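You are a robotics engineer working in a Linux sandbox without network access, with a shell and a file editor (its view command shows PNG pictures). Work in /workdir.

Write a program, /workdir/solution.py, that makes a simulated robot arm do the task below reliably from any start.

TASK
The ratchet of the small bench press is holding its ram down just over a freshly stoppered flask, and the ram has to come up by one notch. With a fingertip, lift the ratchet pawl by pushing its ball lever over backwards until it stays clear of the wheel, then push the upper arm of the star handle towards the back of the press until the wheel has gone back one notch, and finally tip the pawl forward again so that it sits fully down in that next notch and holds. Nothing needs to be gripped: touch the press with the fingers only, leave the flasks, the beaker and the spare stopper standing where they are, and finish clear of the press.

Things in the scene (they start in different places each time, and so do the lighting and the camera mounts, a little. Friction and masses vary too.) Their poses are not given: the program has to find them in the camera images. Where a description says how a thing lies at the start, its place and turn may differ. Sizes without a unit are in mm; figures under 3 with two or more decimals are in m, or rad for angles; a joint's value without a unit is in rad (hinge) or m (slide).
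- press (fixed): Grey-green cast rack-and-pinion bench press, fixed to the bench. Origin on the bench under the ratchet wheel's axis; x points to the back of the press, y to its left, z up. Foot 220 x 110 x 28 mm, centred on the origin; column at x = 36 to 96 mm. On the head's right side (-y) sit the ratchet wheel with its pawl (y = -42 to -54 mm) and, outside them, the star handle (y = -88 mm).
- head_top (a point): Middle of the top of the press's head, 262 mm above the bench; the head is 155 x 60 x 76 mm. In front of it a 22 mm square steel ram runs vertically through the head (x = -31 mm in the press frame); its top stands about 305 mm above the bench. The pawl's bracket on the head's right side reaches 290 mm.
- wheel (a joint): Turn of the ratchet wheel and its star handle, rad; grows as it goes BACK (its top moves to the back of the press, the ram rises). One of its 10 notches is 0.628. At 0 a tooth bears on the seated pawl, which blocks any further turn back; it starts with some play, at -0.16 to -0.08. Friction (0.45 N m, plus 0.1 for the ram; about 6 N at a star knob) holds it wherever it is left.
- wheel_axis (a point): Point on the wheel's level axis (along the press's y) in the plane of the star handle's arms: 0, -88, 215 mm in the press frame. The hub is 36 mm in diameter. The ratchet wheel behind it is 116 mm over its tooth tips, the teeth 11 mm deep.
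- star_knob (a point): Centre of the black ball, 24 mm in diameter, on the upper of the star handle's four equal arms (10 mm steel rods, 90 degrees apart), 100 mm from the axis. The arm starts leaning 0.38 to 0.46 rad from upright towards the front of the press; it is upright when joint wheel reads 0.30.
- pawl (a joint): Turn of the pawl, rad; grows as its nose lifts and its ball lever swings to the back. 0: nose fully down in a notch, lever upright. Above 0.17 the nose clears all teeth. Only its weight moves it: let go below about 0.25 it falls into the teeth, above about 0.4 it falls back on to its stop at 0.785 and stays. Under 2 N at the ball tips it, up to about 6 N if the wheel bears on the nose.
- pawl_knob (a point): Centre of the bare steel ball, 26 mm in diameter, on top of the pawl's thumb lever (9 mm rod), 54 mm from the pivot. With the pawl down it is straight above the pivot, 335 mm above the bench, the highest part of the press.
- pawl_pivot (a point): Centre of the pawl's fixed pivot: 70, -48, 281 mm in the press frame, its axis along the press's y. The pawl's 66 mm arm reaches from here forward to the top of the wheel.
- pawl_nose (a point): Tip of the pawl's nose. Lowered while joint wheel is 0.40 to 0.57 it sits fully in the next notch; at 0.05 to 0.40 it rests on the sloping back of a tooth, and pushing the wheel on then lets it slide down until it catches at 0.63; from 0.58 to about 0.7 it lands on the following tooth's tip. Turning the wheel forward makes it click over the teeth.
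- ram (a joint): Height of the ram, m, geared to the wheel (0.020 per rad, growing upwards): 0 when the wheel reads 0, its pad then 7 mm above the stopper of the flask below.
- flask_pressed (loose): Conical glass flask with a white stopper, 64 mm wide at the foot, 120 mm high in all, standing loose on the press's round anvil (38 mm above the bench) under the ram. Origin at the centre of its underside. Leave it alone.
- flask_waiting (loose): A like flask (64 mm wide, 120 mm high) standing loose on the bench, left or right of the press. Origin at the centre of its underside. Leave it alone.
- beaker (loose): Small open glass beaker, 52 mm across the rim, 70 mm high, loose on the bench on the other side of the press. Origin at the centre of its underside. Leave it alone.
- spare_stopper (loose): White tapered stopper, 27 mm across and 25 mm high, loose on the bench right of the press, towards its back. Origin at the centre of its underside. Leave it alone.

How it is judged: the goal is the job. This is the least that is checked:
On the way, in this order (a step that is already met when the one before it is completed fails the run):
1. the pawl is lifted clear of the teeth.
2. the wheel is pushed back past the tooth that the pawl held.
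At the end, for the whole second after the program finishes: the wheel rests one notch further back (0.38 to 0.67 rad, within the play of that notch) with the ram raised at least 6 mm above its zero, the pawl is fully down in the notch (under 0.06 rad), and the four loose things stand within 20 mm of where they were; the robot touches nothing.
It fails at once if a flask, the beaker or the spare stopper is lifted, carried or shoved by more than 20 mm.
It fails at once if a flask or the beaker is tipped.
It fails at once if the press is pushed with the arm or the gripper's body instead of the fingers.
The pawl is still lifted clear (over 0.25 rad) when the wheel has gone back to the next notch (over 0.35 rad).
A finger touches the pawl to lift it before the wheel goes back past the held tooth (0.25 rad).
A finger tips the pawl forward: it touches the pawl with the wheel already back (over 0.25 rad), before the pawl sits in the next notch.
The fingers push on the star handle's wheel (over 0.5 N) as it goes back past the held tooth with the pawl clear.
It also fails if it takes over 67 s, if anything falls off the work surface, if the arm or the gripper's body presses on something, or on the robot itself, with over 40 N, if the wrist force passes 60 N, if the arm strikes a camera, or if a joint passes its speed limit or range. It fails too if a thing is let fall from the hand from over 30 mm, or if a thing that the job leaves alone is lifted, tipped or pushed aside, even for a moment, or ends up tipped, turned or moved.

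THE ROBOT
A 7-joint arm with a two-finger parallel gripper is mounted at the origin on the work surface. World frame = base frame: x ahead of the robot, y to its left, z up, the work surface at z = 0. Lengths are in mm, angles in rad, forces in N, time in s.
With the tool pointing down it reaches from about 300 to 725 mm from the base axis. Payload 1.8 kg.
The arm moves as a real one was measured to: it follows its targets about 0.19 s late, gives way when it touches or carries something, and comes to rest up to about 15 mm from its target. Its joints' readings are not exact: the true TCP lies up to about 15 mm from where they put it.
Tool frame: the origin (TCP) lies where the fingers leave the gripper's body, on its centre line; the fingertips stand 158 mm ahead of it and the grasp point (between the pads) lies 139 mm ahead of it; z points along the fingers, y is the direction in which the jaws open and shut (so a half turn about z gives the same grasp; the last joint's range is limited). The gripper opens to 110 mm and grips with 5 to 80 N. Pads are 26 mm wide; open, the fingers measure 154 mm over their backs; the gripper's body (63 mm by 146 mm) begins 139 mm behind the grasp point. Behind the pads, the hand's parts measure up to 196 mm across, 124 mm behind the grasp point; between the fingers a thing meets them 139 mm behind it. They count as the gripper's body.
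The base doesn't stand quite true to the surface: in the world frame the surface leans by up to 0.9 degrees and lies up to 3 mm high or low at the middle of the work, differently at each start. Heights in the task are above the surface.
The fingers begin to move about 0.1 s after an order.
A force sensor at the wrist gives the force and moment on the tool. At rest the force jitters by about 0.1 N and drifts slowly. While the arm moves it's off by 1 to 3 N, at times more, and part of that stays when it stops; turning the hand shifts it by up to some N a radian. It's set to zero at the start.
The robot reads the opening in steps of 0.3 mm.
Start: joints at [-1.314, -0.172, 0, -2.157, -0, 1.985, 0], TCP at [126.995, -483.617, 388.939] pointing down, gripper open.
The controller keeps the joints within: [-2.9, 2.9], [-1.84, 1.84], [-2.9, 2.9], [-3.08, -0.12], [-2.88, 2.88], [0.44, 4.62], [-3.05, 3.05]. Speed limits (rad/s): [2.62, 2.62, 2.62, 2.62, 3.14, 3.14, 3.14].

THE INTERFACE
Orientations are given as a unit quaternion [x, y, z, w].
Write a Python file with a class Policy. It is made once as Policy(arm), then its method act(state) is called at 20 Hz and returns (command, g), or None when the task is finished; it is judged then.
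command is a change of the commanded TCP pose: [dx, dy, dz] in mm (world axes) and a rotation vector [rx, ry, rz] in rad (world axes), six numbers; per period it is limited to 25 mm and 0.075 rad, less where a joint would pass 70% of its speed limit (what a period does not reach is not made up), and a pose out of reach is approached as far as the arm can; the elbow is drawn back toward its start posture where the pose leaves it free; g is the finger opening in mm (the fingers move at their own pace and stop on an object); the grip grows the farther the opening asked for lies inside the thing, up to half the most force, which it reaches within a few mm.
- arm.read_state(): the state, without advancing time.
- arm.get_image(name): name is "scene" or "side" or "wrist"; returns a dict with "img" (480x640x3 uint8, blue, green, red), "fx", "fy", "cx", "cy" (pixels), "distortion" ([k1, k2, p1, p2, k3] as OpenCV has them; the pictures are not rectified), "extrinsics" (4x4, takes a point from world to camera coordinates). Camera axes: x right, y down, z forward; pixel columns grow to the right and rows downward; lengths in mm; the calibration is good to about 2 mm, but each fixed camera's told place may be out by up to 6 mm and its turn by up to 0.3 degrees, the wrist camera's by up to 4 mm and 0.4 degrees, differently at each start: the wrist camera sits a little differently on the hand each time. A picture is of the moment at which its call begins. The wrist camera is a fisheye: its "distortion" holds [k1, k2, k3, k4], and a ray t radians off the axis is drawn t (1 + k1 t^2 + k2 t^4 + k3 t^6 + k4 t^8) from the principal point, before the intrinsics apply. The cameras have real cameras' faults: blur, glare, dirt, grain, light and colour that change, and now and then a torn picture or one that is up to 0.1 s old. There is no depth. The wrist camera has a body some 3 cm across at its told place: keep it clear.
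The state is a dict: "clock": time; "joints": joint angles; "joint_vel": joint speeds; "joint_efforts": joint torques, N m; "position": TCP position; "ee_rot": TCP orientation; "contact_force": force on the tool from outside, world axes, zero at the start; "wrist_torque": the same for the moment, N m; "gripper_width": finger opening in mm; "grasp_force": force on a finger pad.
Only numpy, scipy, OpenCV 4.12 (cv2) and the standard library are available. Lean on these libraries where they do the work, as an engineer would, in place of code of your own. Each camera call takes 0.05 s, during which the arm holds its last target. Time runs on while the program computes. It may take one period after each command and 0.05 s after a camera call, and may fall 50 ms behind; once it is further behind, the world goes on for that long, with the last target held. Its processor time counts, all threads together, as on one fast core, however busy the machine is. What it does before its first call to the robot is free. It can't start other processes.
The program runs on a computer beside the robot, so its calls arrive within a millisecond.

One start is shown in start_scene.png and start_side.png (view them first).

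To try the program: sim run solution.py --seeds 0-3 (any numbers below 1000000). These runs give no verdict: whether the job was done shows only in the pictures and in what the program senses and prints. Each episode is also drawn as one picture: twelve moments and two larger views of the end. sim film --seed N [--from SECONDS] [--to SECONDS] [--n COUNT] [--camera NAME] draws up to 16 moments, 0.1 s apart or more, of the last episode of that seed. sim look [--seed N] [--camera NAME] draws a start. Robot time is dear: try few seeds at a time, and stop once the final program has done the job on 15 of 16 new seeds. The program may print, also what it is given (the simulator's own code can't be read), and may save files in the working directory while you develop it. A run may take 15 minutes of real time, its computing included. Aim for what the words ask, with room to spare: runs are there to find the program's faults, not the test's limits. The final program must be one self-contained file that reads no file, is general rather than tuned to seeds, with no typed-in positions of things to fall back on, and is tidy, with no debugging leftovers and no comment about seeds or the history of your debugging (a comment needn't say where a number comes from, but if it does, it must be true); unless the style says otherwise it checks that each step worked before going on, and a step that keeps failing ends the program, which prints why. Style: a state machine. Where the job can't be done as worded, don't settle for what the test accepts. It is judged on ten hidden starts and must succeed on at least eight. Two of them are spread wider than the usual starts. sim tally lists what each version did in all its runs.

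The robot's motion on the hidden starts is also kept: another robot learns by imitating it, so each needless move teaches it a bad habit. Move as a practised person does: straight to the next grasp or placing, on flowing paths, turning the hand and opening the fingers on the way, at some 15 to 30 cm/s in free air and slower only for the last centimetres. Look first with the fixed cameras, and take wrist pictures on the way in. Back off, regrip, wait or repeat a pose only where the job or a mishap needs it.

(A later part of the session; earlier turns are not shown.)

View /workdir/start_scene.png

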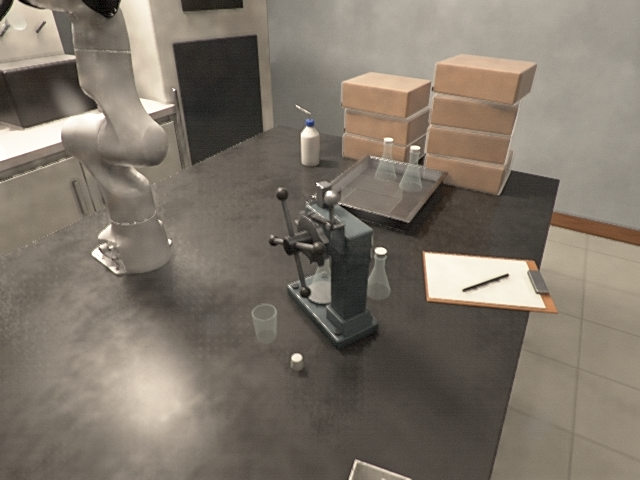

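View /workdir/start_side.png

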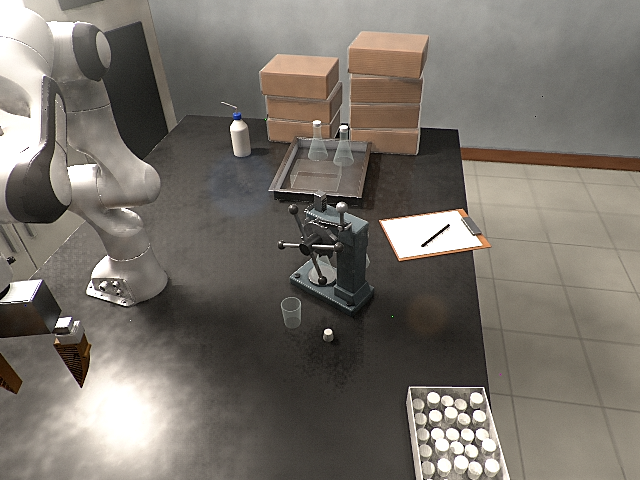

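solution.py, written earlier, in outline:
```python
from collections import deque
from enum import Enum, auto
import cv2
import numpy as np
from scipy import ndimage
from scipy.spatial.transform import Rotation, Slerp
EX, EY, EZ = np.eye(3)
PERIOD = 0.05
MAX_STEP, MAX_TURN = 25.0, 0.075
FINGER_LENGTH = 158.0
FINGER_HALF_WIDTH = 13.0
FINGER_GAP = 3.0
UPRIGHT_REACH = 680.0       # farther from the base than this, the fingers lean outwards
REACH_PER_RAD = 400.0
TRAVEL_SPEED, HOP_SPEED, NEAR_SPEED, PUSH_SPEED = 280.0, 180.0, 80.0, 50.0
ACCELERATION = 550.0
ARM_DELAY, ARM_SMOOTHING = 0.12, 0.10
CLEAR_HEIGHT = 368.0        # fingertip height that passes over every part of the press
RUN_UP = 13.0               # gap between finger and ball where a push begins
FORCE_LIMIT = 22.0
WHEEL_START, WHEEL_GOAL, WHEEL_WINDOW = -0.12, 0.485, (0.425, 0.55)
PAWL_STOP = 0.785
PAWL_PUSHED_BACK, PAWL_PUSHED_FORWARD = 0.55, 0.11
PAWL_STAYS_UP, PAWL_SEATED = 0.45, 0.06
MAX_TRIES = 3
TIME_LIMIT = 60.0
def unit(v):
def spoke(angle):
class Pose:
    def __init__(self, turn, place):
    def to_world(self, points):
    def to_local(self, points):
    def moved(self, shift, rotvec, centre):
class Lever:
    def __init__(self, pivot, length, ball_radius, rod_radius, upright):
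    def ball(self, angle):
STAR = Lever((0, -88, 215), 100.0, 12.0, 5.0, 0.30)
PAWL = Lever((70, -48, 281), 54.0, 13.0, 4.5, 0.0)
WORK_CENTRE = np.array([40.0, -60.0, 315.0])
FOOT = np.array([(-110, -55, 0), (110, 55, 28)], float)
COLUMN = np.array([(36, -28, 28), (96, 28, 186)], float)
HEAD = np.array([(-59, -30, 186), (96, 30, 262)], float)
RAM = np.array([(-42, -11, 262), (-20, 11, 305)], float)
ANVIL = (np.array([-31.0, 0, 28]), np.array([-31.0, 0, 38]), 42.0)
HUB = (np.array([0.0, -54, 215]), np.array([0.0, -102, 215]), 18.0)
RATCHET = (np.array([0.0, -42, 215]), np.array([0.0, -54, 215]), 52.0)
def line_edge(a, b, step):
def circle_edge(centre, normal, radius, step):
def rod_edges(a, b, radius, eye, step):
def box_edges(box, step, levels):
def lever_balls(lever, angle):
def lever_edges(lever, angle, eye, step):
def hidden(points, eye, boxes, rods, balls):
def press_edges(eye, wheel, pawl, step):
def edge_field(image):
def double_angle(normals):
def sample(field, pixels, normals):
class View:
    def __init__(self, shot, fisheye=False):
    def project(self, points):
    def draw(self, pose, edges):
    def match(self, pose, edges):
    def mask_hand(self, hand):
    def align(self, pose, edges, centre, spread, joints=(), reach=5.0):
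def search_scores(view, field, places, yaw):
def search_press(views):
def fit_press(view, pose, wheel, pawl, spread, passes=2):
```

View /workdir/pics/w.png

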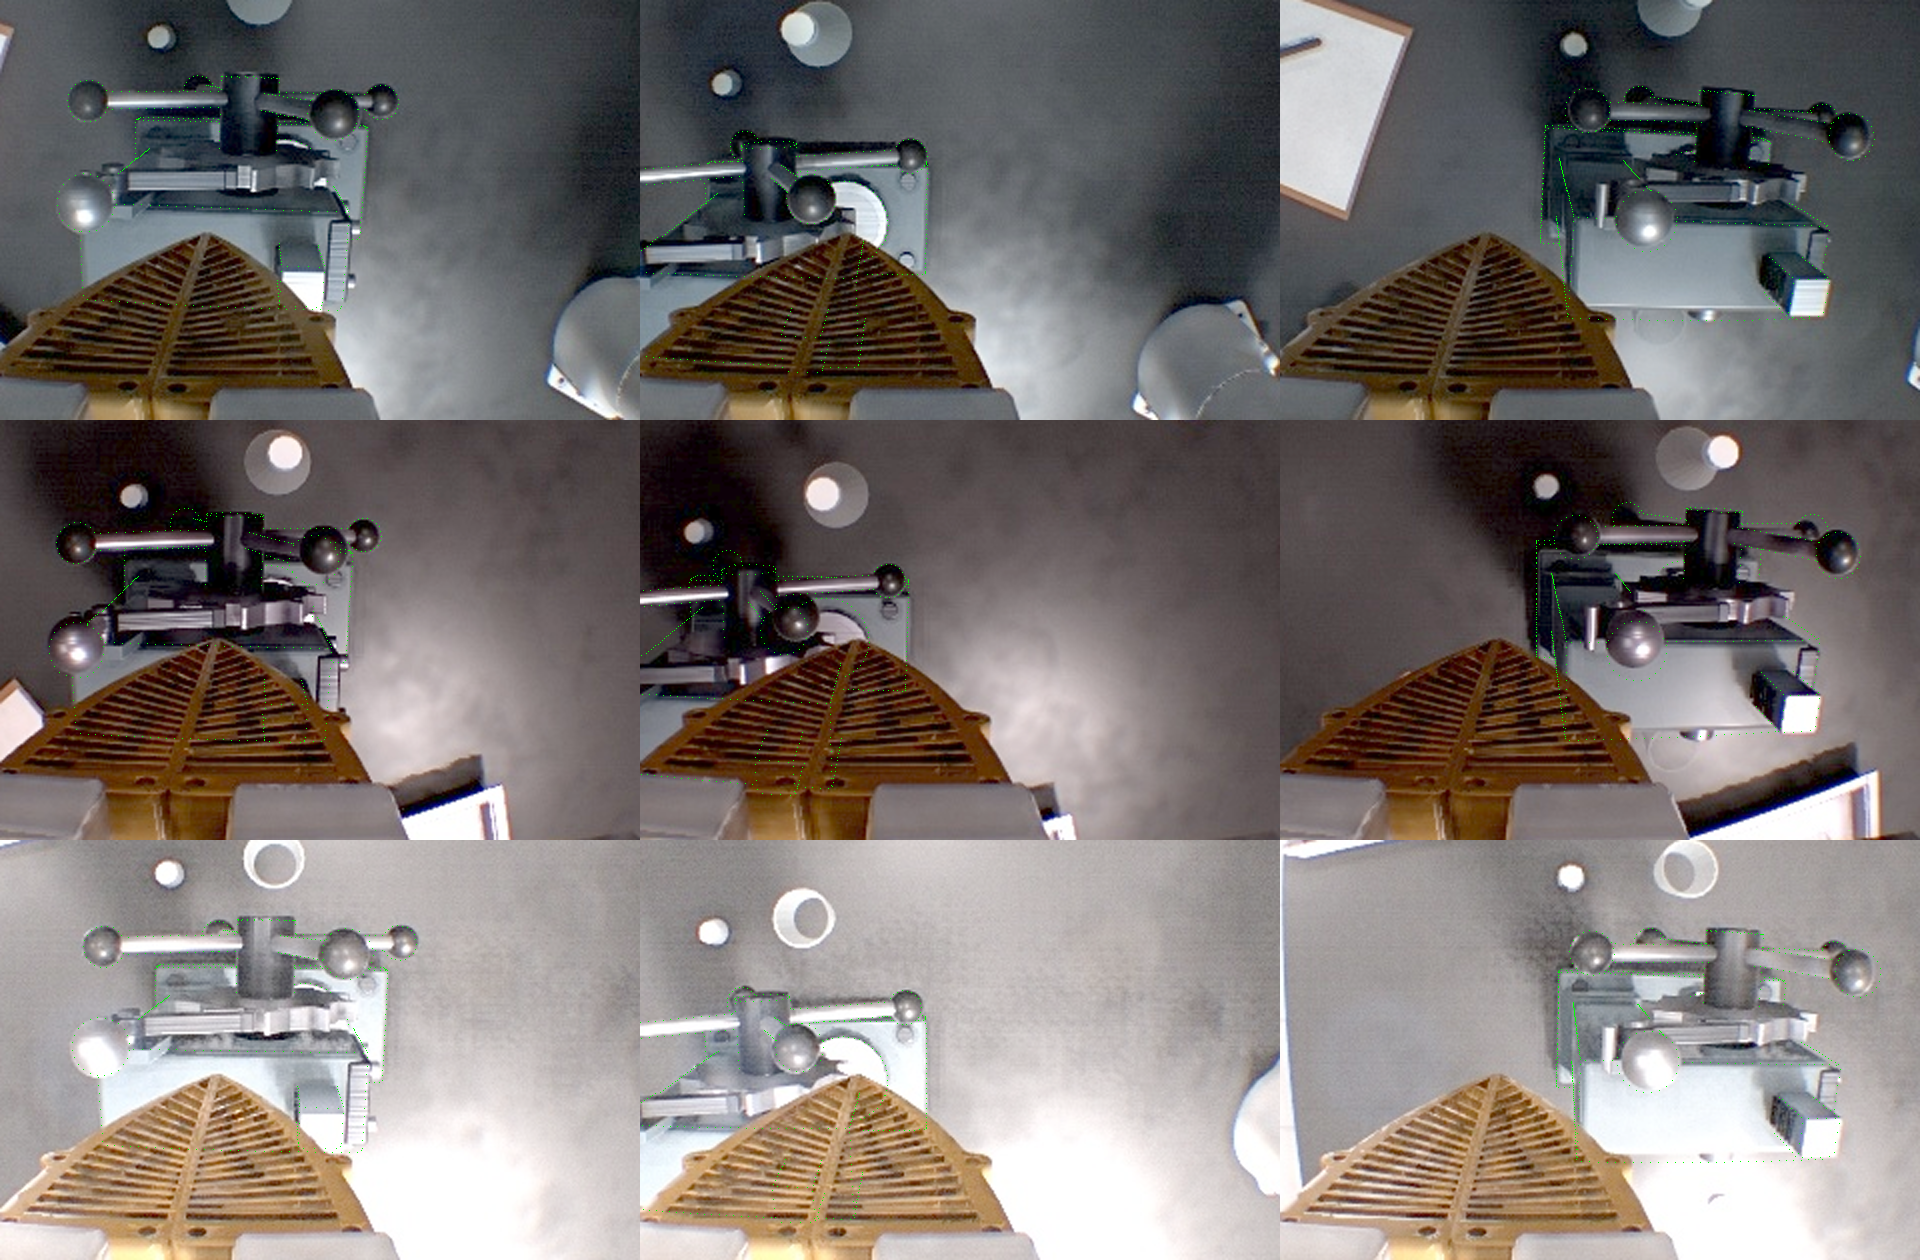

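```bash
cd /workdir; cat > t5.py <<'E'
import solution as S
from solution import *
import pickle,time,glob
np.set_printoptions(suppress=True,precision=2,linewidth=200)
full=S.press_edges
def only(eye,w,p,step):
    e,o=full(eye,w,p,step/2);k=(o.sum(1)>0)|(e[:,2]<28.1)
    return e[k],o[k]
rows=[]
for f,w in zip(sorted(glob.glob('data/hover*')),(-.14,-.16,-.105)):
    d=pickle.load(open(f,'rb'));print(f);pose0=Pose(Rotation.from_rotvec(d['yaw']*EZ),d['o']+[8,-8,3]);tiles=[]
    for k in (46,73,94,103):
        st,sh=d['shots'][k];sh['img']=cv2.imdecode(sh['img'],1)
        st=d['log'][k+1][0]
        v=View(sh,True);hand=Pose(Rotation.from_quat(st['ee_rot']),st['position'])
        q,m=sight_press(v,hand,pose0,w,0);print(k,q.to_world(WORK_CENTRE),np.degrees(q.turn.as_rotvec()),m)
        S.press_edges=only
        q,ww,pp=fit_press(v,q,w,0,[8.0] * 3 + [0.02, 0.02, 0.02, 0.01, 0.005],4)
        S.press_edges=full
        print(k,q.to_world(WORK_CENTRE),np.degrees(q.turn.as_rotvec()),ww,pp)
        if k in(46,103):
            o=np.array([205,175]) if k==46 else np.array([305,180]);z=5
            im=cv2.resize(np.uint8(255*(sh['img'][o[1]:o[1]+140,o[0]:o[0]+195]/255.)**(.6 if w<-.11 else 1.6)),None,fx=z,fy=z,interpolation=cv2.INTER_CUBIC)
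            for p in (v.draw(q,press_edges(q.to_local(v.eye),ww,pp,5)[0])[0]-o+.5)*z-.5: cv2.circle(im,tuple(np.round(p).astype(int).tolist()),1,(0,255,0),-1)
            tiles.append(im)
    rows.append(np.hstack(tiles))
cv2.imwrite('pics/w.png',np.vstack([rows[0],rows[2]]))
E
python3 t5.py
```

View /workdir/pics/w.png

```text
data/hover_448.pkl
46 [527.53 131.51 318.81] [-0.24 -0.25 40.3 ] 0.3742903257671156
46 [527.86 131.29 318.74] [-0.11 -0.19 40.19] -0.1299732092656224 0.007155308798109488
73 [526.7  130.86 318.14] [-0.28 -0.26 40.85] 0.4341597963341683
73 [527.09 130.85 318.07] [-0.84 -0.37 40.23] -0.1256091548748894 0.0027072267150044017
94 [530.68 134.96 330.72] [-0.01 -0.45 40.52] 0.34371586637762636
94 [528.1  133.22 323.07] [ 0.06 -0.95 40.04] -0.12265371602648764 0.00327590634039147
103 [531.84 136.04 331.24] [-0.01 -0.38 40.4 ] 0.3004228538937039
103 [528.1  133.69 323.98] [ 0.15 -1.15 40.1 ] -0.12123823564144136 0.005039731912464304
data/hover_476.pkl
46 [502.15 128.79 314.72] [  0.73  -1.21 -18.34] 0.3979169577360153
46 [501.12 128.63 311.62] [  0.92  -1.46 -18.68] -0.155106739438237 -0.001523883803786563
73 [503.02 128.29 317.92] [  0.81  -0.96 -18.17] 0.3818733291142547
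73 [503.41 128.92 317.18] [ -0.5   -0.8  -18.72] -0.15604219562973726 0.0030528160600273536
94 [503.42 129.69 321.55] [  0.35  -0.81 -18.63] 0.3653609117367089
94 [501.77 130.   314.2 ] [  0.93  -1.34 -18.49] -0.15740527243818994 0.0022898605362333914
103 [511.22 125.5  332.64] [  0.97   0.51 -18.57] 0.35749794376247074
103 [502.39 130.04 316.88] [  0.58  -1.24 -18.63] -0.1642654633835252 0.002402783029645697
data/hover_546.pkl
46 [ 591.32 -141.61  319.67] [-0.14 -1.09 -0.03] 0.4298846106647181
46 [ 590.77 -141.82  321.39] [-0.15 -1.28 -0.08] -0.0943321029270245 0.009262969742720195
73 [ 592.02 -142.38  319.88] [-0.11 -0.68  0.13] 0.4798759095511346
73 [ 591.48 -142.07  320.82] [-0.61 -0.84 -0.03] -0.097140898161236 0.0031650432967868618
94 [ 594.62 -141.32  331.91] [-0.13 -0.64 -0.17] 0.3566383893126684
94 [ 590.92 -140.59  321.54] [-0.17 -1.23 -0.12] -0.10040716725593961 -0.0008229343321247207
103 [ 593.3  -140.84  327.98] [-0.04 -0.65 -0.48] 0.37505884756272395
103 [ 591.56 -140.24  322.26] [-0.18 -1.05 -0.42] -0.09332503281300877 -0.002749878527798726
```

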